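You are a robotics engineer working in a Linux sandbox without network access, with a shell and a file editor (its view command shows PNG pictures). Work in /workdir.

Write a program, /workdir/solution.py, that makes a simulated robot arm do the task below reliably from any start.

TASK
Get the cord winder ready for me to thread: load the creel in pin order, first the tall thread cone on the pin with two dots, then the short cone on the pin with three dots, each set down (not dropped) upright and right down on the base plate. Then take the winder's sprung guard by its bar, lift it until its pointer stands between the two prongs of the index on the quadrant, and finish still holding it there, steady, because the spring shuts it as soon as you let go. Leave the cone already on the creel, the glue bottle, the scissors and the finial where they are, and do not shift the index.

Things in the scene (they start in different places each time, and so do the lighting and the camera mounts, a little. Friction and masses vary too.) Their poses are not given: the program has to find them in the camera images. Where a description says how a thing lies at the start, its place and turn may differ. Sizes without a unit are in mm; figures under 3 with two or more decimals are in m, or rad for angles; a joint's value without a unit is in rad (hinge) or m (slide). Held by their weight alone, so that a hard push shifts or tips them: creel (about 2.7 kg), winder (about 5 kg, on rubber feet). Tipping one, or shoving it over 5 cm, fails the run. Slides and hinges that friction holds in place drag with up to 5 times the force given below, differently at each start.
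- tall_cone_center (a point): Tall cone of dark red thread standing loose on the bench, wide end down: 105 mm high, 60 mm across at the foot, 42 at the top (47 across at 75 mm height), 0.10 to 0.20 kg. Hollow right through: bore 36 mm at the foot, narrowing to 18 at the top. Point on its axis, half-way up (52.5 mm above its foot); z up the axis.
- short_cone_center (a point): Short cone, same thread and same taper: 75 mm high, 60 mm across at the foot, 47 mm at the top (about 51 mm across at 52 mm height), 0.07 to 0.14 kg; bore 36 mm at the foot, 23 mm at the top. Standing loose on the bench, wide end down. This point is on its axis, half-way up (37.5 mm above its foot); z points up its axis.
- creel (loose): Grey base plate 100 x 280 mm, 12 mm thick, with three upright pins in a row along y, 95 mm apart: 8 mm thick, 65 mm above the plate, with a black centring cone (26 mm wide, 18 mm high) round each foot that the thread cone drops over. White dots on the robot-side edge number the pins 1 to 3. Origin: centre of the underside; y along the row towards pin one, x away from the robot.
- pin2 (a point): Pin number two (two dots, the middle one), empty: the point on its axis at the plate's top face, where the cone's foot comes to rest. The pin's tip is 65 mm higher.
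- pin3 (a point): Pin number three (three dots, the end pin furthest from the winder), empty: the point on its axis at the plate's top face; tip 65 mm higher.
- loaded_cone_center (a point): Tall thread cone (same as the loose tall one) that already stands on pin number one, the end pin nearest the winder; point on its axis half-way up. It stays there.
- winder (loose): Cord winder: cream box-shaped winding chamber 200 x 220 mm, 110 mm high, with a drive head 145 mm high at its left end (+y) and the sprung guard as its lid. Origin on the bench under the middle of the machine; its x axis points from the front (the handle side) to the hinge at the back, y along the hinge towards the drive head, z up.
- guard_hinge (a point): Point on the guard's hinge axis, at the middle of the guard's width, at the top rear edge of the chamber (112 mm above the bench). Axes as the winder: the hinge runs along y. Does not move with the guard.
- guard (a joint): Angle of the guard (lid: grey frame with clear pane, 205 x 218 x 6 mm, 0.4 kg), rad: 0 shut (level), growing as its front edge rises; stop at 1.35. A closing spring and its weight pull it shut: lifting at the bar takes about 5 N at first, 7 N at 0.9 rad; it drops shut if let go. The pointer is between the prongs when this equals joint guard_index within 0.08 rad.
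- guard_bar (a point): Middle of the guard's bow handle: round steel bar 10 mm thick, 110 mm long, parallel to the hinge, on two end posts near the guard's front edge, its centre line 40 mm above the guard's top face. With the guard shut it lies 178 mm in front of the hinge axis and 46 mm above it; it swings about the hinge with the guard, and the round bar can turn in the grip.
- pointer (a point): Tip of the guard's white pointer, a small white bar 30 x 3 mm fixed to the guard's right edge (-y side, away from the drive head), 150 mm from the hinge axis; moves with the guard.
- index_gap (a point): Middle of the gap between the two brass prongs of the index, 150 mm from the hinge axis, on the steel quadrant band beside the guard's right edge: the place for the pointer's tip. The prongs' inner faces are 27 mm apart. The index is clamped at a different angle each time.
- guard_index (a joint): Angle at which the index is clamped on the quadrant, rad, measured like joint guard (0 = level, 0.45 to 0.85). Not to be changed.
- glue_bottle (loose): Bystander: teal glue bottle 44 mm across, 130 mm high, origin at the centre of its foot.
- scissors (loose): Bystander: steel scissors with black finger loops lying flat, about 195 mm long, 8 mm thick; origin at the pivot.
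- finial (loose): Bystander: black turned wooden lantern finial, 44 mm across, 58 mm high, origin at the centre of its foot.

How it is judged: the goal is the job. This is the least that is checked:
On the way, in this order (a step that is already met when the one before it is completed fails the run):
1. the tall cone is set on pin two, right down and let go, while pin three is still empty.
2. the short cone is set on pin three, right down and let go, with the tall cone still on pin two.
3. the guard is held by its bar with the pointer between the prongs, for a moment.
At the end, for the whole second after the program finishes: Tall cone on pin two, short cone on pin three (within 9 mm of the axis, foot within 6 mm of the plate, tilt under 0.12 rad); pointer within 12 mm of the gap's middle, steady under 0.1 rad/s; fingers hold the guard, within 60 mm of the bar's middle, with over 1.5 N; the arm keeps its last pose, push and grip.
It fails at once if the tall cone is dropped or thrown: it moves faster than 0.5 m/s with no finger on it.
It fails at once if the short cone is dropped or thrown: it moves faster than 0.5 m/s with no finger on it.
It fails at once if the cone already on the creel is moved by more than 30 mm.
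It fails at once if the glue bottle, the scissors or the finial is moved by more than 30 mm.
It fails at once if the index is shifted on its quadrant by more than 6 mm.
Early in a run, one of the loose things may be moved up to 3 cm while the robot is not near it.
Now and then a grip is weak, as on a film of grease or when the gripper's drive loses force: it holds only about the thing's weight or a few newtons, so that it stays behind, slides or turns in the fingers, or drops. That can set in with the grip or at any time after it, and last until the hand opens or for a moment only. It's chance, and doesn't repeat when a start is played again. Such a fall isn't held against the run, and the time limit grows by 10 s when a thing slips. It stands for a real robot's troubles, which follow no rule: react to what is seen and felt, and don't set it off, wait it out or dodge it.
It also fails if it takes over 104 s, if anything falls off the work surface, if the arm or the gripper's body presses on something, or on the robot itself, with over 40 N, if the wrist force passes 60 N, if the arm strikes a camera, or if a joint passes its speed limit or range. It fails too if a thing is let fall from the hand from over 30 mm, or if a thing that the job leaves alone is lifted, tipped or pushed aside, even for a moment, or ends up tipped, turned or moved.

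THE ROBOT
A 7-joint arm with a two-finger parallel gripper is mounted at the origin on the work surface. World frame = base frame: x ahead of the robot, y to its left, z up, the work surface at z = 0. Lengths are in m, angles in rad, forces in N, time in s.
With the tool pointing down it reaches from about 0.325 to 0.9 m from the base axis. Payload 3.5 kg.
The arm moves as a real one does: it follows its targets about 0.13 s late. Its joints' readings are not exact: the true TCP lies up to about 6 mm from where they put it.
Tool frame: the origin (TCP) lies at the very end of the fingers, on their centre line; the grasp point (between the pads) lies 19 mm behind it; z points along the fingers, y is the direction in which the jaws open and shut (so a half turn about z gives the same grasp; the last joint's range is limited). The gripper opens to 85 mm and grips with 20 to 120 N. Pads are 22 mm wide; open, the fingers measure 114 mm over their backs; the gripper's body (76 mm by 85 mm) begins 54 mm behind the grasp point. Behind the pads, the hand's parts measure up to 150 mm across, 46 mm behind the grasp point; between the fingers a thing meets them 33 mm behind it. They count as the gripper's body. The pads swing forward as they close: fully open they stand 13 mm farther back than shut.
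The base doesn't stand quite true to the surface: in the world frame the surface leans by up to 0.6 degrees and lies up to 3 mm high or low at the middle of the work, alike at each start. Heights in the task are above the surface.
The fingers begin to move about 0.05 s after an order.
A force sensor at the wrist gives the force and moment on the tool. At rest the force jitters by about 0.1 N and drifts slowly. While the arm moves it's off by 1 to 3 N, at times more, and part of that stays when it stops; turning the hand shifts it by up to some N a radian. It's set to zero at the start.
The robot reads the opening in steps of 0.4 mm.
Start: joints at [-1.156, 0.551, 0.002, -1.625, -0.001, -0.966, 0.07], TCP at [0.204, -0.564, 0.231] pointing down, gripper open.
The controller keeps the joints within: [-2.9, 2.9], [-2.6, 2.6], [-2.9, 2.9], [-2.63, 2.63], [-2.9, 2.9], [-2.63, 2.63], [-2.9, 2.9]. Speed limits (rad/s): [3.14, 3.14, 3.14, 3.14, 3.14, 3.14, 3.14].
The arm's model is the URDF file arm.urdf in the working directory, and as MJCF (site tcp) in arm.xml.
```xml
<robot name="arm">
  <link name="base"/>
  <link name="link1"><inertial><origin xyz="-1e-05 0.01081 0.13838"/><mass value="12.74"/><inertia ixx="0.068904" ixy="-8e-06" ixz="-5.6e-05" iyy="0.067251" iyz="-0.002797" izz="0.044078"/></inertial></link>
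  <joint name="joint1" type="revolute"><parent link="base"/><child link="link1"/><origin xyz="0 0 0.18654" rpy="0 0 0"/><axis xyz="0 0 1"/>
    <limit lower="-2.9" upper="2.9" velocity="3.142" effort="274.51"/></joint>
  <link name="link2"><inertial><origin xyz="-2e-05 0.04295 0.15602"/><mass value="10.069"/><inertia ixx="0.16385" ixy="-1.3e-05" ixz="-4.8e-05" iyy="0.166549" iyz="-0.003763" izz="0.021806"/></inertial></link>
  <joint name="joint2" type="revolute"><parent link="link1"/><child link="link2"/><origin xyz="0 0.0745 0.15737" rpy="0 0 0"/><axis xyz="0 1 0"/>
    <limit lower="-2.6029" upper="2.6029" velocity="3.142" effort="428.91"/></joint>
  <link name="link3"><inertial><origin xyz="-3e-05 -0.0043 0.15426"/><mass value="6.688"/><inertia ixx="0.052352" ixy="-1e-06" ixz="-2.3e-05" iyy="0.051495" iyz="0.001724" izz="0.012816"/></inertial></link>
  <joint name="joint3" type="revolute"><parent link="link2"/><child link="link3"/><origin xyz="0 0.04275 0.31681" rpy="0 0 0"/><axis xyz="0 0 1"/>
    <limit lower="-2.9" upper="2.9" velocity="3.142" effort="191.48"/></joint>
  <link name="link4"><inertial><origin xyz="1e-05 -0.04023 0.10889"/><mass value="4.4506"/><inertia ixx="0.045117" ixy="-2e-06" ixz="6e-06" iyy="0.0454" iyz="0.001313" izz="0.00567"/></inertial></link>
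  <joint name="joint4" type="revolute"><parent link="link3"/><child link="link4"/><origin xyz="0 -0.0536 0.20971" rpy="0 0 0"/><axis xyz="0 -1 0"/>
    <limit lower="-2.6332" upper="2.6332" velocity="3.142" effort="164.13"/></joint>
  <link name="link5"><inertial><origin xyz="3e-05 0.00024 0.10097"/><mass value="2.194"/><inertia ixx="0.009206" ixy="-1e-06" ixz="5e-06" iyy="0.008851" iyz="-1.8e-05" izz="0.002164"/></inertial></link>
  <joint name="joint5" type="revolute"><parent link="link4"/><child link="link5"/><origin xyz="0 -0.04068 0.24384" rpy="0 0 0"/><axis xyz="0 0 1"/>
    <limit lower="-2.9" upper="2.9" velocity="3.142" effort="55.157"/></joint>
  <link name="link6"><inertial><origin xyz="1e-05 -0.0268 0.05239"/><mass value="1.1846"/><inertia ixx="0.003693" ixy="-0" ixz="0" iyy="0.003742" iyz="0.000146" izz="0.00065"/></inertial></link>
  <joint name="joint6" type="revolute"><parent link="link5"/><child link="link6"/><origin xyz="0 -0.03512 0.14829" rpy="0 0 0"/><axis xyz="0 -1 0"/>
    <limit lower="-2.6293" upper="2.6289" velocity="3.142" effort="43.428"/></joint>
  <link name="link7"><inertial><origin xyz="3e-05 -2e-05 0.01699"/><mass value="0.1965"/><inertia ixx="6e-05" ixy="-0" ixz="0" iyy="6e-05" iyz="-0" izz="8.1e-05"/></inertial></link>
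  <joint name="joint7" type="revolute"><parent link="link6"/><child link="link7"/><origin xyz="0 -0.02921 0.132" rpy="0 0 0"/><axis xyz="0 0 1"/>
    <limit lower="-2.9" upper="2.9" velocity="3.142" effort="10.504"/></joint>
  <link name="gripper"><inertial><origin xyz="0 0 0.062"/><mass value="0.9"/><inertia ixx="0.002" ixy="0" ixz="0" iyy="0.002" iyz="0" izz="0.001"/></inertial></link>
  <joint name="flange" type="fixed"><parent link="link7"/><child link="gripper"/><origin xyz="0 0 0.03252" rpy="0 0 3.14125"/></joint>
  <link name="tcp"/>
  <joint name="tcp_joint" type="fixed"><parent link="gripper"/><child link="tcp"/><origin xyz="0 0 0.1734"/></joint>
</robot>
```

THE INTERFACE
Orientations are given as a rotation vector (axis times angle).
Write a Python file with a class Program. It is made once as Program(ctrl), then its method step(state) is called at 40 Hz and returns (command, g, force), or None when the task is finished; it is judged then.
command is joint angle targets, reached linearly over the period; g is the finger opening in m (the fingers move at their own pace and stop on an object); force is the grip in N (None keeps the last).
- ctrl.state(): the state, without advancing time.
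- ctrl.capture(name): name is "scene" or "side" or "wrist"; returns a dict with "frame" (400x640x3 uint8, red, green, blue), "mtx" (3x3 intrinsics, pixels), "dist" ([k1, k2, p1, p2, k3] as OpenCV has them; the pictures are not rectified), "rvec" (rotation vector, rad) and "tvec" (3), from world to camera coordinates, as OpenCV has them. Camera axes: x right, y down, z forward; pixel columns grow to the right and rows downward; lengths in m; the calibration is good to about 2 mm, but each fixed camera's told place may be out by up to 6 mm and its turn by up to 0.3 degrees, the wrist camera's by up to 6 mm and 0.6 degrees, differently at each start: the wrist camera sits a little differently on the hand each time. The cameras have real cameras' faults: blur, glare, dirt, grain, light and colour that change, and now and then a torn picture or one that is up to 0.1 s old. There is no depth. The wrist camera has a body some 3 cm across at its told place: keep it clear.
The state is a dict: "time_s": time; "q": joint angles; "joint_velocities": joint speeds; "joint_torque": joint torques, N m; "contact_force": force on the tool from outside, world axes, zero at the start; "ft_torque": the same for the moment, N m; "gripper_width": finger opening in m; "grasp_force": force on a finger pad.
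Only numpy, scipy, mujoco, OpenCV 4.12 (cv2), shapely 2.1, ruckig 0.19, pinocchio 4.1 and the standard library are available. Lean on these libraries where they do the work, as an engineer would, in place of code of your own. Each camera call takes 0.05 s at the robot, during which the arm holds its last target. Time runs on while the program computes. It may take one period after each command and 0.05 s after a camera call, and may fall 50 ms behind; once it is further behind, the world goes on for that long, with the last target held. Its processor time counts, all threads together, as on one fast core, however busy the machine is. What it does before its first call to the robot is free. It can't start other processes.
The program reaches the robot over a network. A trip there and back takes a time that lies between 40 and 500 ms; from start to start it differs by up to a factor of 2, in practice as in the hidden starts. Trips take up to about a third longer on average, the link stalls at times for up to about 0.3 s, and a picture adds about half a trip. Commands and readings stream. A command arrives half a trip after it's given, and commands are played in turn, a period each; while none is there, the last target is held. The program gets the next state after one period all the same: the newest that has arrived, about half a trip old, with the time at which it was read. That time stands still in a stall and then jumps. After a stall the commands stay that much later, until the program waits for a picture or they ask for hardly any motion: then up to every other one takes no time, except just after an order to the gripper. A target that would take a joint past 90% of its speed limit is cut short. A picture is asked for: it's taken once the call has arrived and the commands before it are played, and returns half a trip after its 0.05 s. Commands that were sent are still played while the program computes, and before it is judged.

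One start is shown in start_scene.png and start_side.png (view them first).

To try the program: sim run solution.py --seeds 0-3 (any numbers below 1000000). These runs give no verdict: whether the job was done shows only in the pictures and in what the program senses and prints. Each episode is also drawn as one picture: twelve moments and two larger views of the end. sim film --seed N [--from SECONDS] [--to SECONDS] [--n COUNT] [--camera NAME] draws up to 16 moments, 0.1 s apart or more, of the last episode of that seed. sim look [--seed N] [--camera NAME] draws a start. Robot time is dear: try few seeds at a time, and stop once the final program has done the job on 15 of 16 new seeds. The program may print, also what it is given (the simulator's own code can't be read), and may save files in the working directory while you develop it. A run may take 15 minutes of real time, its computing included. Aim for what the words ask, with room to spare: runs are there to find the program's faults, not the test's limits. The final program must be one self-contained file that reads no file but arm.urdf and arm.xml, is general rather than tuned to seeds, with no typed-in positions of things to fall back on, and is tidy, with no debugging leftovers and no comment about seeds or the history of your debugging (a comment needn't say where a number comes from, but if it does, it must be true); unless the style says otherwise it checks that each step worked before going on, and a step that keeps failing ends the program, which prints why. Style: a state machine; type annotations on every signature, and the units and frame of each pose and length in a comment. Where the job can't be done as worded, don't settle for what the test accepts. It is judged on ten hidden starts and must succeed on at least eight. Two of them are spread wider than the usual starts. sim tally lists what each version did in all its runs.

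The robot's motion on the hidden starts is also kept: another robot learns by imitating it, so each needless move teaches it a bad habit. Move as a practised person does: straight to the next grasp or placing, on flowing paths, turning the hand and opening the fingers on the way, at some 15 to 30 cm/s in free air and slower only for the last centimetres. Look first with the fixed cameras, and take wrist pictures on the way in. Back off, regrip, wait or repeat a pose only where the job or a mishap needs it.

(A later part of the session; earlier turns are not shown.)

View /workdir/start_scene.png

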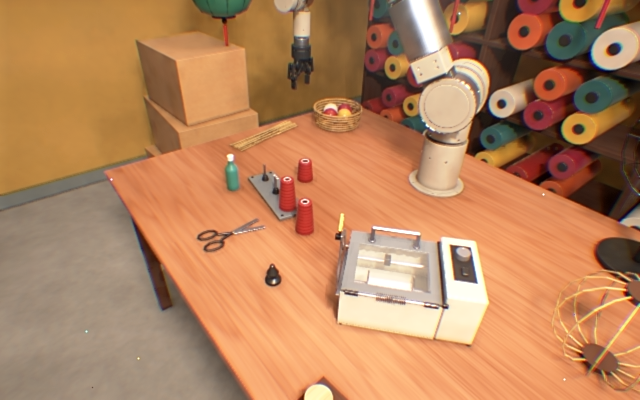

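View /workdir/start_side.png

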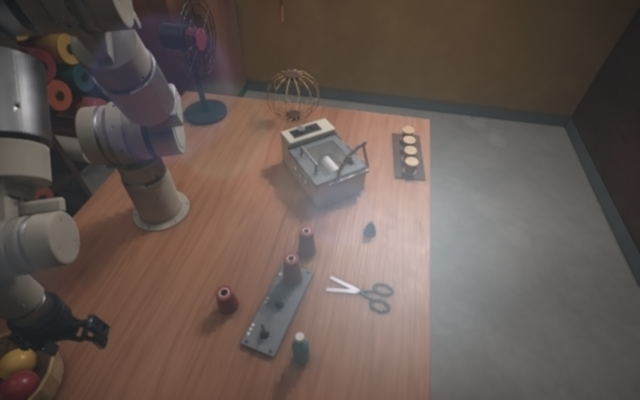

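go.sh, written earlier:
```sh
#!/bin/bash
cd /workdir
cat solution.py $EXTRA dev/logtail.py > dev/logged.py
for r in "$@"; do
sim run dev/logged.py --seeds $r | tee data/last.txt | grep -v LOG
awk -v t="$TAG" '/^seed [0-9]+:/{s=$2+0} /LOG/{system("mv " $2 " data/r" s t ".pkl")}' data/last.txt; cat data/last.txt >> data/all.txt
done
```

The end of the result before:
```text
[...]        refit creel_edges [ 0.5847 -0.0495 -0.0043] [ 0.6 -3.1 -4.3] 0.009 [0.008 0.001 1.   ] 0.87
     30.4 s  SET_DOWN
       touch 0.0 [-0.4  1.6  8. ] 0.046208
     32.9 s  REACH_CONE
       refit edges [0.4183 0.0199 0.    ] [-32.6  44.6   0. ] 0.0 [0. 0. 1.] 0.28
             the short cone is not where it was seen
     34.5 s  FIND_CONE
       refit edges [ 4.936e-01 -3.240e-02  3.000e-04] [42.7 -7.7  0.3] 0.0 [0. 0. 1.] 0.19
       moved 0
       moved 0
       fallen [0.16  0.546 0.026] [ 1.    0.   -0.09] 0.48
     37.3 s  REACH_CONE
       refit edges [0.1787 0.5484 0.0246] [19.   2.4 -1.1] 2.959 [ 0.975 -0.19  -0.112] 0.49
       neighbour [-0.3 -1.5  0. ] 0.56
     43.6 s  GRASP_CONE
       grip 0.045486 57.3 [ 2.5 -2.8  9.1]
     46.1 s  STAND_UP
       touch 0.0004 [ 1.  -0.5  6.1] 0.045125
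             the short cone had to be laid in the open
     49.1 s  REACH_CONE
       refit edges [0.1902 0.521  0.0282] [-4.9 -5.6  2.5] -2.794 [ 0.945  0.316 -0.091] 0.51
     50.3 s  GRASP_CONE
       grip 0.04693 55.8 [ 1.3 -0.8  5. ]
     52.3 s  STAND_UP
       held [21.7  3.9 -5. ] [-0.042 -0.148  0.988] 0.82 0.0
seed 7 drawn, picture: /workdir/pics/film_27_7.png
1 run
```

```bash
cd /workdir; python - <<'E'
import sys;sys.path.insert(0,'dev');from ed import Ed
e=Ed()
e.between("    def lower(","    def release",'''    def lower(self, seat: Pose, straight: float, doubt: float) -> Moves:
        """Lower the held cone to seat, the last straight (m) plumb, until its foot is felt to land.

        The hand creeps from doubt (m) above seat on. Return how far (m) above seat the cone
        landed, or None if it was lost or nothing was felt.
        """
        rest = self.force[2]

        def landed() -> bool:
            near = self.tool.p[2] < seat.p[2] + doubt + 0.004
            return self.force[2] - rest > (TOUCH if near else 2 * TOUCH)

        def ended() -> bool:
            return landed() or self.cone_lost()

        corners = [seat.p + UP * d for d in (straight + 0.01, straight)]
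        for height, speed in ((doubt - 0.0012, NEAR_SPEED), (-doubt - 0.01, CREEP_SPEED)):
            path = curve(self.target, corners, Pose(seat.p + UP * height, seat.r), (0, straight))
            yield from self.follow(path, speed, 0.02, ended)
            yield from self.wait(0.55, ended)
            if self.cone_lost():
                return None
            if landed():
                print("   touch", round(self.tool.p[2] - seat.p[2], 4), (self.force - rest * UP).round(1), self.width)  # DEV
                return float(self.tool.p[2] - seat.p[2])
            corners = []
        return None

''')
e.r("JOINT_SPEED = 1.4 ","CREEP_SPEED = 0.009  # m/s, when feeling for a surface\nJOINT_SPEED = 1.4 ")
e.r("self.lower(seat, PIN_TOP - PLATE_TOP + 0.008)","self.lower(seat, PIN_TOP - PLATE_TOP + 0.008,\n                                     0.004 if self.pick_height is None else 0.0)")
e.r("self.lower(seat, 0.025)","self.lower(seat, 0.025, 0.012)")
e.between('''    others = [t.pose for c, t''','''    score = np.zeros(len(WORK_AREA))''','''    other = SHORT if cone is TALL else TALL
    standing = scene.cones[other]
    if not standing.checked:  # it may have been moved since the first look
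        standing.pose = evidence(fixed, other.edges, standing.pose, 0.039)[0]
    outlines = [pose.to_parent(column(c.height, c.foot + 4, c.top + 4)[:, :3]) for c, pose in
                ((other, standing.pose), (TALL, Pose.level(scene.pin(1))))]
''')
e.w()
e=Ed('dev/lay.py');e.r("+ .05 * np.isfinite","+ .03 * (R[2, 0] < 0) + .2 * np.isfinite");e.r("self.room_at(seat) > .02","self.room_at(seat) > .012");e.r("self.lower(seat, .025)","self.lower(seat, .025, .01)");e.r("+ .03 * (R[2, 0] < 0)","+ .02 * (R[2, 0] < 0)");e.r("          break\n","          break\n        else: raise GiveUp('dev: no spot')\n");e.w()
E
EXTRA=dev/lay.py TAG=lay dev/go.sh 4-4 7-9
```

```text
seed 4: ran (66.45 s, 1.57 s of it while the program computed)
  peaks (forces smoothed over 0.04 s; joint_speed as a share of its limit): {'wrist_N': 41.4, 'joint_speed': 0.46}
  printed:
      0.0 s  SURVEY
       mount [-0.0003  0.0001 -0.0014] 0.66
       survey 0.76 0.61 [[0.88, 0.7], [0.46, 0.47]] [ 0.428 -0.174  0.   ] [ 0.365 -0.243  0.   ] [ 0.566 -0.254  0.   ] [0.551 0.233 0.   ] 1.16
      0.0 s  REACH_CONE
       refit edges [ 0.432  -0.1686 -0.0035] [ 4.   5.4 -3.5] 0.0 [0. 0. 1.] 0.78
      4.8 s  GRASP_CONE
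       grip 0.047291 30.7 [0.6 0.9 6.9]
      6.8 s  CARRY
       held [-1.3 -0.1  0.4] [ 0.017 -0.     1.   ] 0.94 0.0
       refit creel_edges [ 0.5677 -0.2478 -0.005 ] [ 1.3  6.1 -5. ] -0.186 [ 0.003 -0.004  1.   ] 0.96
      8.5 s  SET_DOWN
       touch -0.0005 [-0.1  1.4  4.6] 0.047291
     11.0 s  REACH_CONE
       refit edges [ 0.3704 -0.2357 -0.0009] [ 5.4  7.3 -0.9] 0.0 [0. 0. 1.] 0.84
       grip 0.050179 61.0 [ 0.8 -1.8  8.4]
       touch 0.0147 [3.6 3.  9. ] 0.050179
    LAID [ 0.342 -0.273  0.025] [ 0.47  0.88 -0.09]
     25.7 s  FIND_CONE
       refit edges [ 0.359  -0.2542 -0.0014] [-11.4 -18.5  -0.5] 0.0 [0. 0. 1.] 0.4
       moved 0
       moved 14
       moved 0
       moved 27
       moved 0
       moved 48
       moved 0
       moved 42
       moved 0
       moved 21
       moved 0
       moved 38
       moved 0
       moved 19
       moved 0
       moved 39
       moved 0
       moved 55
       moved 0
       moved 38
       fallen [ 0.337 -0.275  0.025] [ 0.5   0.86 -0.09] 0.96
     35.9 s  REACH_CONE
       refit edges [ 0.34   -0.2815  0.0269] [ 2.7 -6.2  1.9] -2.068 [ 0.472  0.873 -0.121] 0.87
     39.3 s  GRASP_CONE
       grip 0.05054 60.6 [-0.7  8.4  9.4]
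     41.4 s  STAND_UP
       held [-1.1 -1.2  5.5] [-0.02  -0.057  0.998] 0.95 0.0021
       touch 0.0038 [-1.6 -3.2 15.3] 0.050179
     47.7 s  REACH_CONE
       refit edges [ 0.3467 -0.2463 -0.0044] [-3.3 -6.3  0.6] 0.0 [0. 0. 1.] 0.78
     49.2 s  GRASP_CONE
       grip 0.051623 31.7 [0.8 1.1 6.8]
     51.1 s  CARRY
       held [-0.6  0.   0.9] [0.02  0.002 1.   ] 0.92 0.0
       refit creel [ 0.5672 -0.2466 -0.0051] [-0.5  1.1 -0. ] -0.192 [ 0.003 -0.005  1.   ] 0.97
     53.0 s  SET_DOWN
       touch -0.0017 [-0.8  3.8 12.4] 0.051623
     56.5 s  REACH_BAR
       refit winder_edges [ 0.5559  0.2321 -0.0011] [ 4.4 -1.2 -1.1] 1.185 [0.006 0.001 1.   ] 0.8
       index 0.726 0.27 0.1
     59.5 s  GRASP_BAR
       grip 0.008664 31.2 [1.6 0.3 0.3]
     61.5 s  LIFT_GUARD
     63.3 s  CHECK_POINTER
       check 0.751 index 0.726 0.52 0.22 guard 0.709 0.35 0.15 [ 4.2 -6.3 -5.6] 0.008664
    Done: the creel is loaded and the guard is held at the index.
seed 4 drawn, picture: /workdir/pics/film_28_4.png
1 run
seed 7: stopped at 29.49 s: the force at the wrist passed 60 N (29.49 s, 1.47 s of it while the program computed)
  peaks (forces smoothed over 0.04 s; joint_speed as a share of its limit): {'wrist_N': 60.78, 'joint_speed': 0.46}
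  printed:
      0.0 s  SURVEY
       mount [-0.0008  0.0016  0.0037] 0.72
       survey 0.79 0.61 [[0.97, 1.15], [0.55, 0.64]] [ 0.353 -0.291  0.   ] [ 0.428 -0.033  0.   ] [ 0.584 -0.046  0.   ] [0.473 0.283 0.   ] 0.72
      0.0 s  REACH_CONE
       refit edges [ 0.357  -0.2883 -0.0015] [ 4.   2.7 -1.5] 0.0 [0. 0. 1.] 0.74
       grip 0.045486 60.4 [-0.8 -1.7  5.8]
             the tall cone met something on its way
       touch 0.0357 [ 1.9 -0.   9. ] 0.041153999999999996
    LAID [ 0.311 -0.299  0.03 ] [ 0.93  0.35 -0.09]
     15.5 s  FIND_CONE
       refit edges [ 0.3496 -0.2777 -0.0027] [-7.4 10.6 -1.2] 0.0 [0. 0. 1.] 0.36
       moved 0
       moved 0
       fallen [ 0.293 -0.29   0.03 ] [ 0.96  0.26 -0.09] 1.08
     17.1 s  REACH_CONE
       refit edges [ 0.29   -0.2934  0.0262] [-3.5 -3.9 -3.8] -2.863 [ 0.953  0.277 -0.12 ] 0.8
     20.7 s  GRASP_CONE
       grip 0.044042 60.3 [0.9 0.2 2.9]
     22.6 s  STAND_UP
       held [-1.4 -1.4  1.9] [-0.092 -0.011  0.996] 0.94 0.0
       touch -0.0 [-3.3 -2.6 17.2] 0.044042
seed 8: ran (53.64 s, 1.68 s of it while the program computed)
  peaks (forces smoothed over 0.04 s; joint_speed as a share of its limit): {'wrist_N': 21.85, 'joint_speed': 0.46}
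  printed:
      0.0 s  SURVEY
       mount [0.0005 0.0022 0.0034] 0.71
       survey 0.77 0.6 [[1.11, 1.1], [0.73, 0.62]] [ 0.488 -0.039  0.   ] [ 0.548 -0.258  0.   ] [ 0.673 -0.055  0.   ] [0.457 0.32  0.   ] 1.1
      0.0 s  REACH_CONE
       refit edges [ 0.4999 -0.0306 -0.0017] [11.9  8.4 -1.7] 0.0 [0. 0. 1.] 0.78
      5.2 s  GRASP_CONE
       grip 0.046208 31.0 [-0.9  1.2  3.2]
      7.1 s  CARRY
       held [-1.  -0.2  0.6] [ 0.013 -0.     1.   ] 0.88 0.0
       refit creel_edges [ 0.6677 -0.0509 -0.0028] [-5.4  3.8 -2.8] -0.138 [-0.001 -0.005  1.   ] 0.92
      8.8 s  SET_DOWN
       touch -0.0008 [-0.2  1.   4.4] 0.046208
     11.7 s  REACH_CONE
       refit edges [ 0.5446 -0.2519 -0.0026] [-3.4  6.1 -2.6] 0.0 [0. 0. 1.] 0.75
       grip 0.049457 61.2 [-1.   0.1  5.1]
       touch 0.0079 [1.3 4.3 8.5] 0.049457
    LAID [ 0.489 -0.261  0.027] [ 0.82  0.57 -0.09]
     24.3 s  FIND_CONE
       refit edges [ 0.5453 -0.2259 -0.0032] [ 0.8 26.1 -0.7] 0.0 [0. 0. 1.] 0.38
       moved 0
       moved 0
       fallen [ 0.486 -0.256  0.027] [ 0.86  0.5  -0.09] 1.29
     25.6 s  REACH_CONE
       refit edges [ 0.4849 -0.2573  0.0256] [-0.8 -1.6 -1.6] -2.587 [ 0.845  0.528 -0.089] 0.69
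     28.7 s  GRASP_CONE
       grip 0.049457 61.4 [0.4 3.5 2.8]
     30.5 s  STAND_UP
       held [-1.  -0.7  1.4] [-0.039 -0.012  0.999] 0.86 0.0
       touch 0.0041 [-2.1  0.6  9.9] 0.049457
     36.5 s  REACH_CONE
       refit edges [ 0.5266 -0.2432 -0.004 ] [-3.4 -3.2 -1.2] 0.0 [0. 0. 1.] 0.78
     38.5 s  GRASP_CONE
       grip 0.051623 31.9 [-0.2  0.6  5.2]
     40.2 s  CARRY
       held [-1.2 -0.1  0.7] [0.037 0.005 0.999] 0.88 0.0
       refit creel [ 0.6686 -0.0498 -0.0033] [ 0.8  1.2 -0.5] -0.148 [-0.001 -0.006  1.   ] 1.0
     41.9 s  SET_DOWN
       touch 0.0001 [-1.4  1.8 10.2] 0.051623
     44.1 s  REACH_BAR
       refit winder_edges [ 4.535e-01  3.184e-01 -1.000e-04] [-3.6 -1.4 -0.1] 1.103 [0.004 0.003 1.   ] 0.83
       index 0.816 0.21 0.06
     47.0 s  GRASP_BAR
       grip 0.008664 31.1 [ 1.1  3.2 -1.6]
     48.9 s  LIFT_GUARD
     50.8 s  CHECK_POINTER
       check 0.841 index 0.822 0.46 0.17 guard 0.793 0.35 0.14 [ 1.5 -8.4 -2. ] 0.008664
    Done: the creel is loaded and the guard is held at the index.
seed 9: ran (51.73 s, 1.08 s of it while the program computed)
  peaks (forces smoothed over 0.04 s; joint_speed as a share of its limit): {'wrist_N': 24.96, 'joint_speed': 0.45}
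  printed:
      0.0 s  SURVEY
       mount [-0.0009 -0.0023  0.0038] 0.74
       survey 0.79 0.7 [[1.08, 1.13], [0.67, 0.55]] [ 0.455 -0.069  0.   ] [ 0.554 -0.234  0.   ] [ 0.651 -0.059  0.   ] [0.506 0.278 0.   ] 1.24
      0.0 s  REACH_CONE
       refit edges [ 0.4389 -0.0536 -0.0028] [-16.1  15.4  -2.8] 0.0 [0. 0. 1.] 0.52
      4.5 s  GRASP_CONE
       grip 0.047291 30.3 [-0.5  0.3  8.7]
      6.3 s  CARRY
       held [-1.3  1.5  0.9] [0.019 0.01  1.   ] 0.97 0.0
       refit creel_edges [ 0.6488 -0.0666 -0.002 ] [-2.3 -8.1 -2. ] 0.037 [ 0.002 -0.002  1.   ] 0.91
      8.1 s  SET_DOWN
       touch -0.0011 [-1.8  1.3 10.7] 0.047291
     11.1 s  REACH_CONE
       refit edges [ 0.5513 -0.2361 -0.0041] [-2.7 -2.1 -4.1] 0.0 [0. 0. 1.] 0.72
       grip 0.049457 61.2 [-1.  -1.5  3.1]
       touch 0.0075 [0.5 1.3 7.8] 0.049457
    LAID [ 0.49  -0.302  0.028] [ 0.8   0.59 -0.09]
     23.4 s  FIND_CONE
       refit edges [ 0.5781 -0.2525 -0.0039] [ 26.7 -16.4   0.1] 0.0 [0. 0. 1.] 0.17
       moved 0
       moved 0
       fallen [ 0.492 -0.301  0.028] [ 0.86  0.5  -0.09] 1.12
     24.7 s  REACH_CONE
       refit edges [ 0.4936 -0.3067  0.0276] [ 1.9 -6.  -0.4] -2.538 [ 0.807  0.584 -0.086] 0.73
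     27.6 s  GRASP_CONE
       grip 0.049818 61.5 [-0.4  0.9  3.3]
     29.4 s  STAND_UP
       held [ 2.1  0.1 -0.7] [-0.016  0.025  1.   ] 0.87 0.0
       touch 0.0013 [-2.2 -2.5  9.8] 0.049818
     35.4 s  REACH_CONE
       refit edges [ 0.524  -0.2738 -0.0046] [-6.  -3.8 -2.6] 0.0 [0. 0. 1.] 0.79
     37.2 s  GRASP_CONE
       grip 0.051262 31.3 [-1.   0.2 -0.1]
     38.9 s  CARRY
       held [-0.2  0.   0.7] [0.001 0.01  1.   ] 0.88 0.0
       refit creel [ 0.6474 -0.0653 -0.0026] [-1.4  1.3 -0.6] 0.036 [ 0.003 -0.002  1.   ] 1.0
     40.7 s  SET_DOWN
       touch 0.0002 [-0.3  1.8 11.6] 0.051262
     42.8 s  REACH_BAR
       refit winder_edges [ 5.064e-01  2.696e-01 -2.000e-04] [ 0.7 -8.  -0.2] 1.248 [ 0.005 -0.001  1.   ] 0.88
       index 0.564 0.33 0.13
     45.4 s  GRASP_BAR
       grip 0.008664 31.2 [ 0.7  3.5 -0.7]
     47.4 s  LIFT_GUARD
     48.9 s  CHECK_POINTER
       check 0.589 index 0.57 0.69 0.31 guard 0.565 0.33 0.15 [  5.   -1.5 -11.3] 0.008664
    Done: the creel is loaded and the guard is held at the index.
seed 7 drawn, picture: /workdir/pics/film_31_7.png
seed 8 drawn, picture: /workdir/pics/film_31_8.png
seed 9 drawn, picture: /workdir/pics/film_31_9.png
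3 run
```

```bash
cd /workdir; sim film --seed 7 --from 26 --to 29.5 --n 8 --camera side; sim film --seed 7 --from 28.1 --to 29.5 --n 8 --camera scene; cat > dev/mv.py <<'E'
import sys;sys.path.insert(0,'dev')
from t7 import *
from t1 import D
def stat(a,b):
    c=b.sample(cv2.GaussianBlur(b.redness()-a.redness(),(0,0),2.0),WORK_AREA+UP*.03);c=np.abs(c);return np.round([np.quantile(c,.9),np.sort(c)[-10],c.max()],2)
sh=load('4lay')[1];I=[i for i,s in enumerate(sh) if s[0]=='side'][1:7]
for i,j in zip(I,I[1:]): print(stat(views('4lay',i),views('4lay',j)),stat(views('4lay',i-1),views('4lay',j-1)))
print('real',stat(views('5fall',5),views('5fall',8)),stat(views('5fall',6),views('5fall',9)))
for d in D: print([stat(View(d[n+'0']),View(d[n+'1'])) for n in ('scene','side')])
E
python dev/mv.py
```

View /workdir/pics/part_5_7.png

View /workdir/pics/part_6_7.png

```text
picture: /workdir/pics/part_5_7.png
picture: /workdir/pics/part_6_7.png
[0.14 0.42 0.56] [0.06 0.17 0.18]
[0.11 0.52 0.61] [0.04 0.07 0.08]
[0.14 0.64 0.72] [0.07 0.15 0.16]
[0.11 0.55 0.62] [0.07 0.15 0.16]
[0.11 0.42 0.46] [0.05 0.12 0.12]
real [0.09 0.22 0.23] [0.07 0.45 0.51]
[array([0.14, 0.33, 0.35], dtype=float32), array([0.03, 0.09, 0.1 ], dtype=float32)]
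[array([0.02, 0.06, 0.06], dtype=float32), array([0.02, 0.07, 0.08], dtype=float32)]
[array([0.03, 0.12, 0.14], dtype=float32), array([0.05, 0.14, 0.15], dtype=float32)]
[array([0.04, 0.08, 0.09], dtype=float32), array([0.09, 0.36, 0.42], dtype=float32)]
[array([0.02, 0.07, 0.08], dtype=float32), array([0.05, 0.11, 0.13], dtype=float32)]
[array([0.09, 0.22, 0.26], dtype=float32), array([0.06, 0.14, 0.15], dtype=float32)]
[array([0.07, 0.19, 0.2 ], dtype=float32), array([0.03, 0.06, 0.07], dtype=float32)]
[array([0.05, 0.14, 0.17], dtype=float32), array([0.08, 0.5 , 0.53], dtype=float32)]
[array([0.02, 0.07, 0.08], dtype=float32), array([0.03, 0.06, 0.07], dtype=float32)]
[array([0.02, 0.05, 0.06], dtype=float32), array([0.05, 0.14, 0.16], dtype=float32)]
[array([0.04, 0.12, 0.13], dtype=float32), array([0.06, 0.18, 0.19], dtype=float32)]
[array([0.01, 0.04, 0.05], dtype=float32), array([0.15, 0.31, 0.31], dtype=float32)]
```

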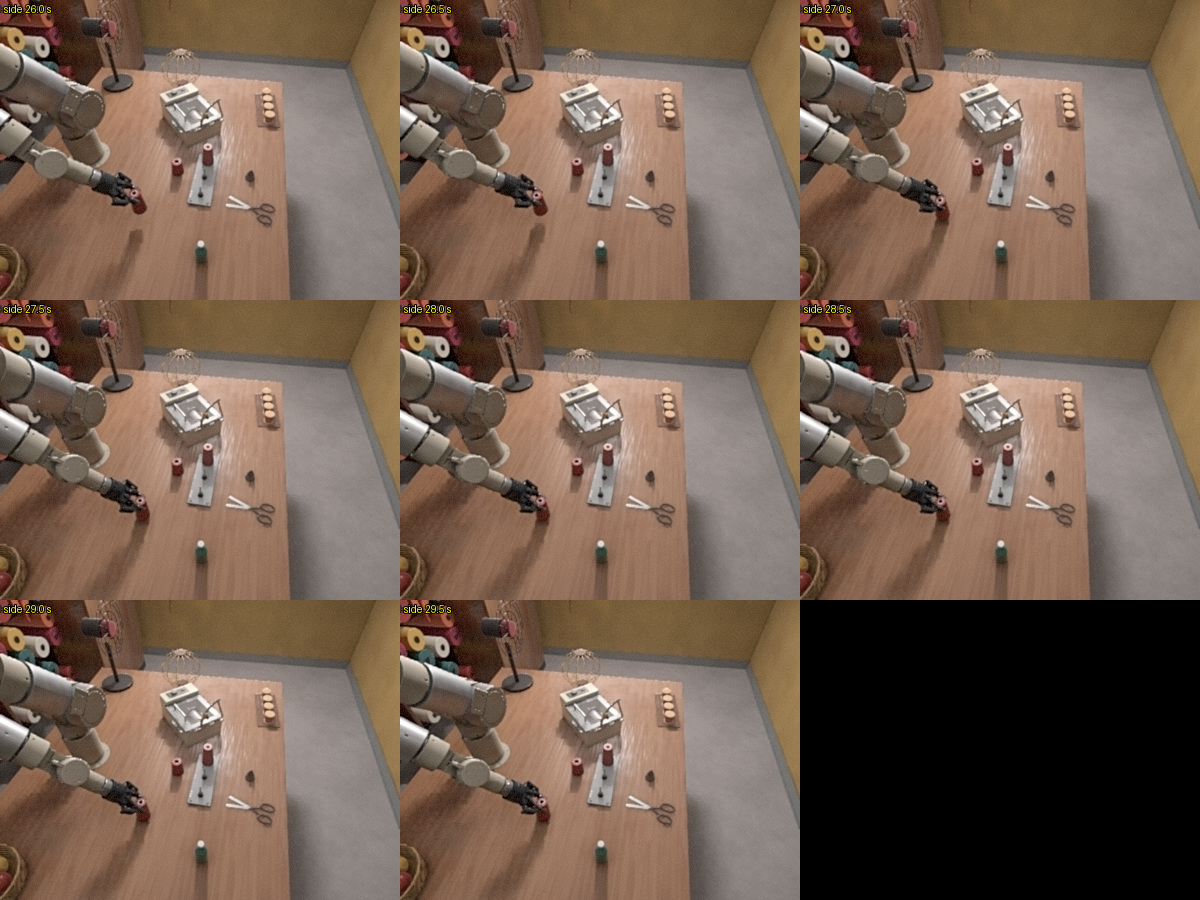

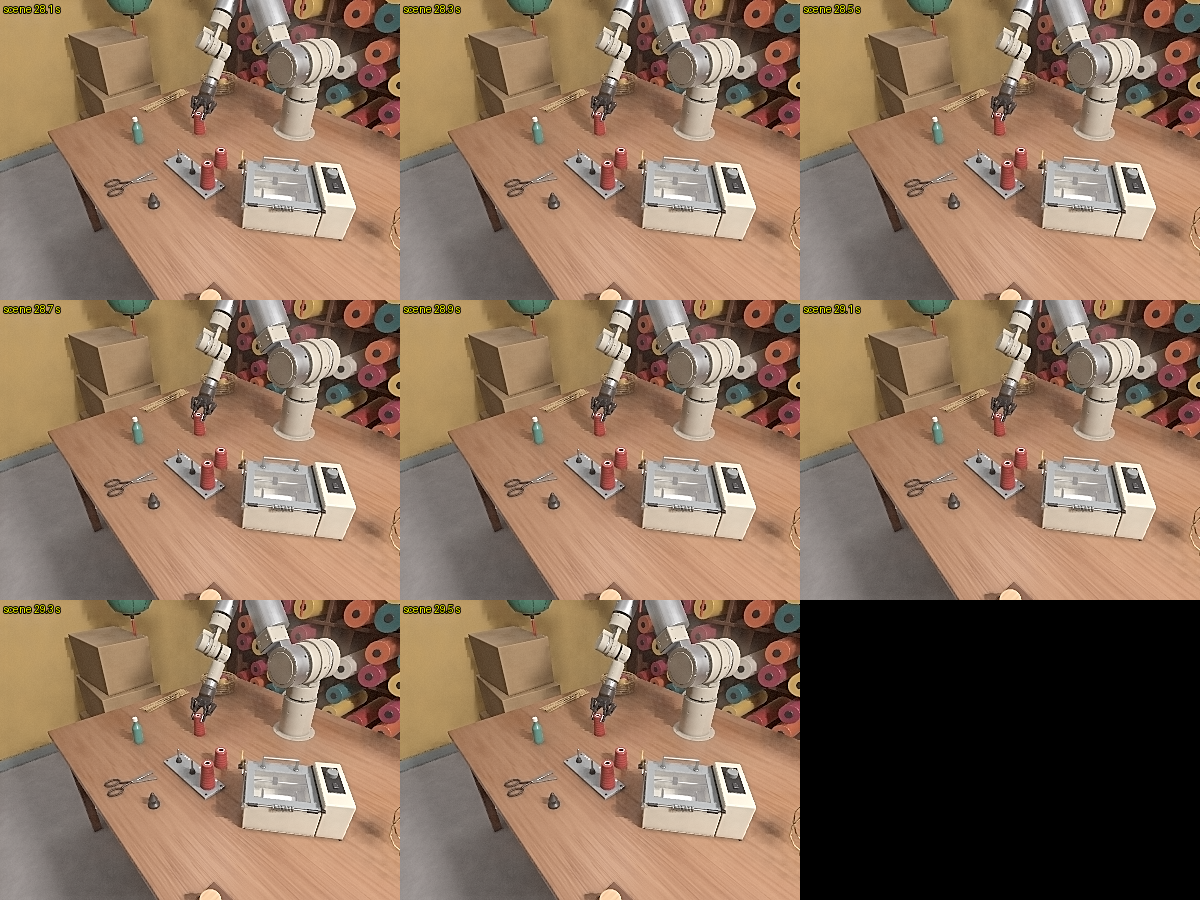

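```bash
cd /workdir; python - <<'E'
import sys;sys.path.insert(0,'dev');from ed import Ed
e=Ed()
e.between("        corners = [seat.p + UP * d for d in (straight + 0.01, straight)]\n        for height","    def release",'''        goal = Pose(seat.p + UP * (doubt - 0.0012), seat.r)
        corners = [seat.p + UP * d for d in (straight + 0.01, straight)]
        yield from self.follow(curve(self.target, corners, goal, (0, straight)), NEAR_SPEED, 0.02, ended)
        yield from self.wait(0.4, ended)
        for _ in range(round(6 * RATE)):
            if ended() or goal.p[2] < seat.p[2] - doubt - 0.01:
                break
            if self.tool.p[2] - goal.p[2] < CREEP_LEAD:  # bounds the force, however late it is felt
                goal = Pose(goal.p - UP * CREEP_SPEED / RATE, goal.r)
                self.q = self.track([self.target, goal])[-1]
            yield self.order()
        print("   touch", round(self.tool.p[2] - seat.p[2], 4), (self.force - rest * UP).round(1), self.width)  # DEV
        return float(self.tool.p[2] - seat.p[2]) if landed() and not self.cone_lost() else None

''')
e.r('''        track = self.arm.track(path, self.q)
        if track is None:
            raise GiveUp(f"the arm cannot reach {path[-1].p.round(3)}")
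        free_after''','''        free_after''')
e.r("schedule(path, track, speed, landing)","schedule(path, self.track(path), speed, landing)")
e.r('''    def follow(self, path''','''    def track(self, path: Sequence[Pose]) -> Array:
        """Joint angles (rad) along a path from the present target."""
        track = self.arm.track(path, self.q)
        if track is None:
            raise GiveUp(f"the arm cannot reach {path[-1].p.round(3)}")
        return track

    def follow(self, path''')
e.r("JOINT_SPEED = 1.4 ","CREEP_LEAD = 0.0028  # m by which the target may then run ahead of the hand\nJOINT_SPEED = 1.4 ")
e.r("self.lower(seat, 0.025, 0.012)","self.lower(seat, 0.025, 0.009)")
e.between("def red_moved","def find_fallen","")
e.between("        views = self.fixed_views()\n        for _ in range(10)",'        if support < 0.35','''        pose, support = find_fallen(self.fixed_views(), wrist, self.scene, self.cone)
        for _ in range(8):  # a cone on its side may roll for a while
            yield self.order()
            before = pose
            pose, support = find_fallen(self.fixed_views(), self.wrist_view(), self.scene, self.cone)
            print("   fallen", pose.p.round(3), pose.r[:, 2].round(2), round(support, 2))  # DEV
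            if np.linalg.norm(pose.p - before.p) < 0.008:
                break
''')
e.r("SAG = 0.025                     # rad by which the arm gives way to the guard's spring","SAG = 0.042                     # share of the guard's angle that the arm yields to its spring")
e.r("self.index + SAG","self.index * (1 + SAG)")
e.w()
E
export OMP_NUM_THREADS=1 OPENBLAS_NUM_THREADS=1; python dev/dry.py 0 5 | grep -E "ticks|Stop|Error|Done"; EXTRA=dev/lay.py TAG=lay dev/go.sh 7-7 | cut -c1-140; dev/go.sh 12-19 > data/b1.txt; grep -E "^seed .*(ran|stopped)|peaks|^ {10,}[a-z]|Done|Stopped|touch|check|fallen|neigh" data/b1.txt | cut -c1-170
```

```text
Done: the creel is loaded and the guard is held at the index.
ticks 786 vmax [0.64 0.48 0.   0.76 0.   0.76 0.84] amax [2.56 2.08 0.   3.2  0.   2.56 2.08] slow [1.73 0.04 0.05 0.03 0.03 0.04 0.06]
Done: the creel is loaded and the guard is held at the index.
ticks 691 vmax [0.56 0.52 0.   0.6  0.   0.76 1.4 ] amax [2.24 2.24 0.   2.24 0.   2.56 7.36] slow [1.77 0.03 0.03 0.03 0.05 0.04 0.05 0.03 0.04]
seed 7: ran (54.91 s, 1.48 s of it while the program computed)
  peaks (forces smoothed over 0.04 s; joint_speed as a share of its limit): {'wrist_N': 23.86, 'joint_speed': 0.46}
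  printed:
      0.0 s  SURVEY
       mount [-0.0008  0.0016  0.0037] 0.72
       survey 0.79 0.61 [[0.97, 1.15], [0.55, 0.64]] [ 0.353 -0.291  0.   ] [ 0.428 -0.033  0.   ] [ 0.584 -0.046  0.   ] [0.473 0.283 0.   
      0.0 s  REACH_CONE
       refit edges [ 0.357  -0.2882 -0.0017] [ 4.   2.8 -1.7] 0.0 [0. 0. 1.] 0.75
       grip 0.044403 61.9 [-0.2 -1.6  6. ]
       touch 0.0066 [ 1.4 -0.3  3.8] 0.044403
    LAID [ 0.319 -0.312  0.03 ] [ 0.79  0.61 -0.09]
     15.1 s  FIND_CONE
       refit edges [ 0.3575 -0.2896 -0.0027] [ 0.4 -1.4 -1. ] 0.0 [0. 0. 1.] 0.29
       fallen [ 0.325 -0.316  0.03 ] [ 0.7   0.7  -0.09] 1.01
     16.9 s  REACH_CONE
       refit edges [ 0.3229 -0.3218  0.0291] [-2.1 -5.9 -0.9] -2.43 [ 0.748  0.64  -0.175] 0.8
     20.4 s  GRASP_CONE
       grip 0.04332 59.9 [ 1.4 -0.   3.1]
     22.4 s  STAND_UP
       held [-0.3 -0.4 -0.4] [-0.044 -0.048  0.998] 0.91 0.0
       touch -0.0013 [ 0.2 -1.6  4.3] 0.04332
     28.9 s  REACH_CONE
       refit edges [ 0.3729 -0.2733 -0.0029] [-7.1 -3.3 -2.9] 0.0 [0. 0. 1.] 0.72
     30.4 s  GRASP_CONE
       grip 0.046569 31.0 [ 0.3 -0.4  7.6]
     32.4 s  CARRY
       held [-1.   0.1  1.2] [ 0.014 -0.     1.   ] 0.9 0.0
       refit creel_edges [ 0.5848 -0.0495 -0.0037] [ 0.7 -3.1 -3.7] 0.008 [ 0.007 -0.     1.   ] 0.93
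     34.5 s  SET_DOWN
       touch -0.0003 [-0.5  0.9  7.1] 0.046569
     36.9 s  REACH_CONE
       refit edges [ 0.4565 -0.0257 -0.0021] [ 4.5 -1.7 -2.1] 0.0 [0. 0. 1.] 0.86
     38.6 s  GRASP_CONE
       grip 0.051262 31.0 [ 0.3 -0.5  4.9]
     40.4 s  CARRY
       held [-0.4 -0.4  1.4] [0.012 0.001 1.   ] 0.96 0.0042
       refit creel [ 0.5845 -0.0486 -0.0034] [-0.3  0.8  0.2] -0.004 [ 0.007 -0.001  1.   ] 0.97
     42.2 s  SET_DOWN
       touch -0.0003 [-0.1 -0.1  4.8] 0.05054
     45.7 s  REACH_BAR
       refit winder_edges [ 0.4749  0.2768 -0.    ] [ 1.7 -5.8 -0. ] 0.739 [ 0.004 -0.004  1.   ] 0.8
       index 0.54 0.31 0.09
     48.3 s  GRASP_BAR
       grip 0.008664 31.2 [ 1.2  2.  -0.1]
     50.3 s  LIFT_GUARD
     51.8 s  CHECK_POINTER
       check 0.563 index 0.54 0.56 0.22 guard 0.551 0.31 0.16 [  3.8   2.1 -14.1] 0.008664
    Done: the creel is loaded and the guard is held at the index.
seed 7 drawn, picture: /workdir/pics/film_32_7.png
1 run
seed 12: ran (30.29 s, 1.18 s of it while the program computed)
  peaks (forces smoothed over 0.04 s; joint_speed as a share of its limit): {'wrist_N': 18.82, 'joint_speed': 0.34}
       touch -0.0012 [-1.1  1.1  3.7] 0.045486
       touch 0.0006 [-0.5  2.6 15. ] 0.05054
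       check 0.744 index 0.72 0.59 0.24 guard 0.726 0.28 0.15 [ -1.7 -11.3   3.6] 0.008664
    Done: the creel is loaded and the guard is held at the index.
seed 13: ran (32.97 s, 1.08 s of it while the program computed)
  peaks (forces smoothed over 0.04 s; joint_speed as a share of its limit): {'wrist_N': 15.81, 'joint_speed': 0.44}
             the tall cone slipped from the fingers
       touch -0.0009 [0.9 1.4 4. ] 0.045125
       touch 0.0004 [ 0.7 -0.7 10.2] 0.051984
       check 0.575 index 0.552 0.68 0.28 guard 0.575 0.35 0.19 [-0.3 -8.7 -4. ] 0.008664
    Done: the creel is loaded and the guard is held at the index.
seed 14: ran (31.42 s, 0.97 s of it while the program computed)
  peaks (forces smoothed over 0.04 s; joint_speed as a share of its limit): {'wrist_N': 15.24, 'joint_speed': 0.3}
       touch -0.0016 [-0.5  1.4  4.3] 0.047291
             the short cone slipped from the fingers
       touch -0.0004 [-0.3  0.6  4.4] 0.051984
       check 0.656 index 0.63 0.7 0.3 guard 0.638 0.29 0.15 [ 5.8 -6.4 -5.1] 0.008664
    Done: the creel is loaded and the guard is held at the index.
seed 15: ran (30.88 s, 1.54 s of it while the program computed)
  peaks (forces smoothed over 0.04 s; joint_speed as a share of its limit): {'wrist_N': 16.67, 'joint_speed': 0.35}
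       touch -0.0005 [-1.   0.7  5.5] 0.04693
       touch -0.0013 [-0.4  0.5  3.7] 0.051623
       check 0.588 index 0.564 0.76 0.3 guard 0.534 0.29 0.15 [ -7.  -13.1   5.5] 0.008664
             the pointer is off the middle of the gap
       check 0.618 index 0.564 1.16 0.46 guard 0.57 0.29 0.15 [ -6.9 -13.6   6.2] 0.008664
    Done: the creel is loaded and the guard is held at the index.
seed 16: ran (27.38 s, 1.04 s of it while the program computed)
  peaks (forces smoothed over 0.04 s; joint_speed as a share of its limit): {'wrist_N': 14.8, 'joint_speed': 0.25}
       neighbour [0.9 0.9 0. ] 0.6
       touch -0.0 [-1.3  0.6  4.7] 0.046208
       touch -0.0013 [-0.5  0.2  4.3] 0.051623
       check 0.869 index 0.834 0.52 0.23 guard 0.827 0.33 0.15 [-4.1 -9.8  3.3] 0.008664
    Done: the creel is loaded and the guard is held at the index.
seed 17: ran (28.52 s, 1.43 s of it while the program computed)
  peaks (forces smoothed over 0.04 s; joint_speed as a share of its limit): {'wrist_N': 16.16, 'joint_speed': 0.28}
       touch -0.0004 [0.  0.1 6.1] 0.04693
       touch -0.0007 [-0.1  0.9  4.1] 0.051623
       check 0.531 index 0.51 0.7 0.2 guard 0.519 0.33 0.19 [ -1.3 -10.3  -0.6] 0.008664
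    Done: the creel is loaded and the guard is held at the index.
seed 18: ran (32.42 s, 1.25 s of it while the program computed)
  peaks (forces smoothed over 0.04 s; joint_speed as a share of its limit): {'wrist_N': 14.11, 'joint_speed': 0.32}
       touch -0.0021 [0.3 0.9 4. ] 0.046569
       touch -0.0019 [0.4 0.4 3.8] 0.052344999999999996
       check 0.531 index 0.504 0.7 0.28 guard 0.519 0.3 0.17 [  1.    0.  -10.6] 0.008664
             the pointer is not plain and steady
       check 0.531 index 0.504 1.03 0.43 guard 0.525 0.3 0.16 [-1.  -1.9 -8.9] 0.008664
             the pointer is not plain and steady
       check 0.531 index 0.504 1.36 0.59 guard 0.525 0.32 0.17 [-3.2 -3.2 -7. ] 0.008664
    Done: the creel is loaded and the guard is held at the index.
seed 19: ran (30.69 s, 1.33 s of it while the program computed)
  peaks (forces smoothed over 0.04 s; joint_speed as a share of its limit): {'wrist_N': 20.22, 'joint_speed': 0.28}
       touch -0.0002 [-0.   0.5  5.5] 0.046569
       touch -0.0008 [0.4 1.4 4. ] 0.050901
       check 0.5 index 0.48 0.57 0.23 guard 0.482 0.31 0.21 [  6.9   1.8 -14.3] 0.008664
    Done: the creel is loaded and the guard is held at the index.
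```

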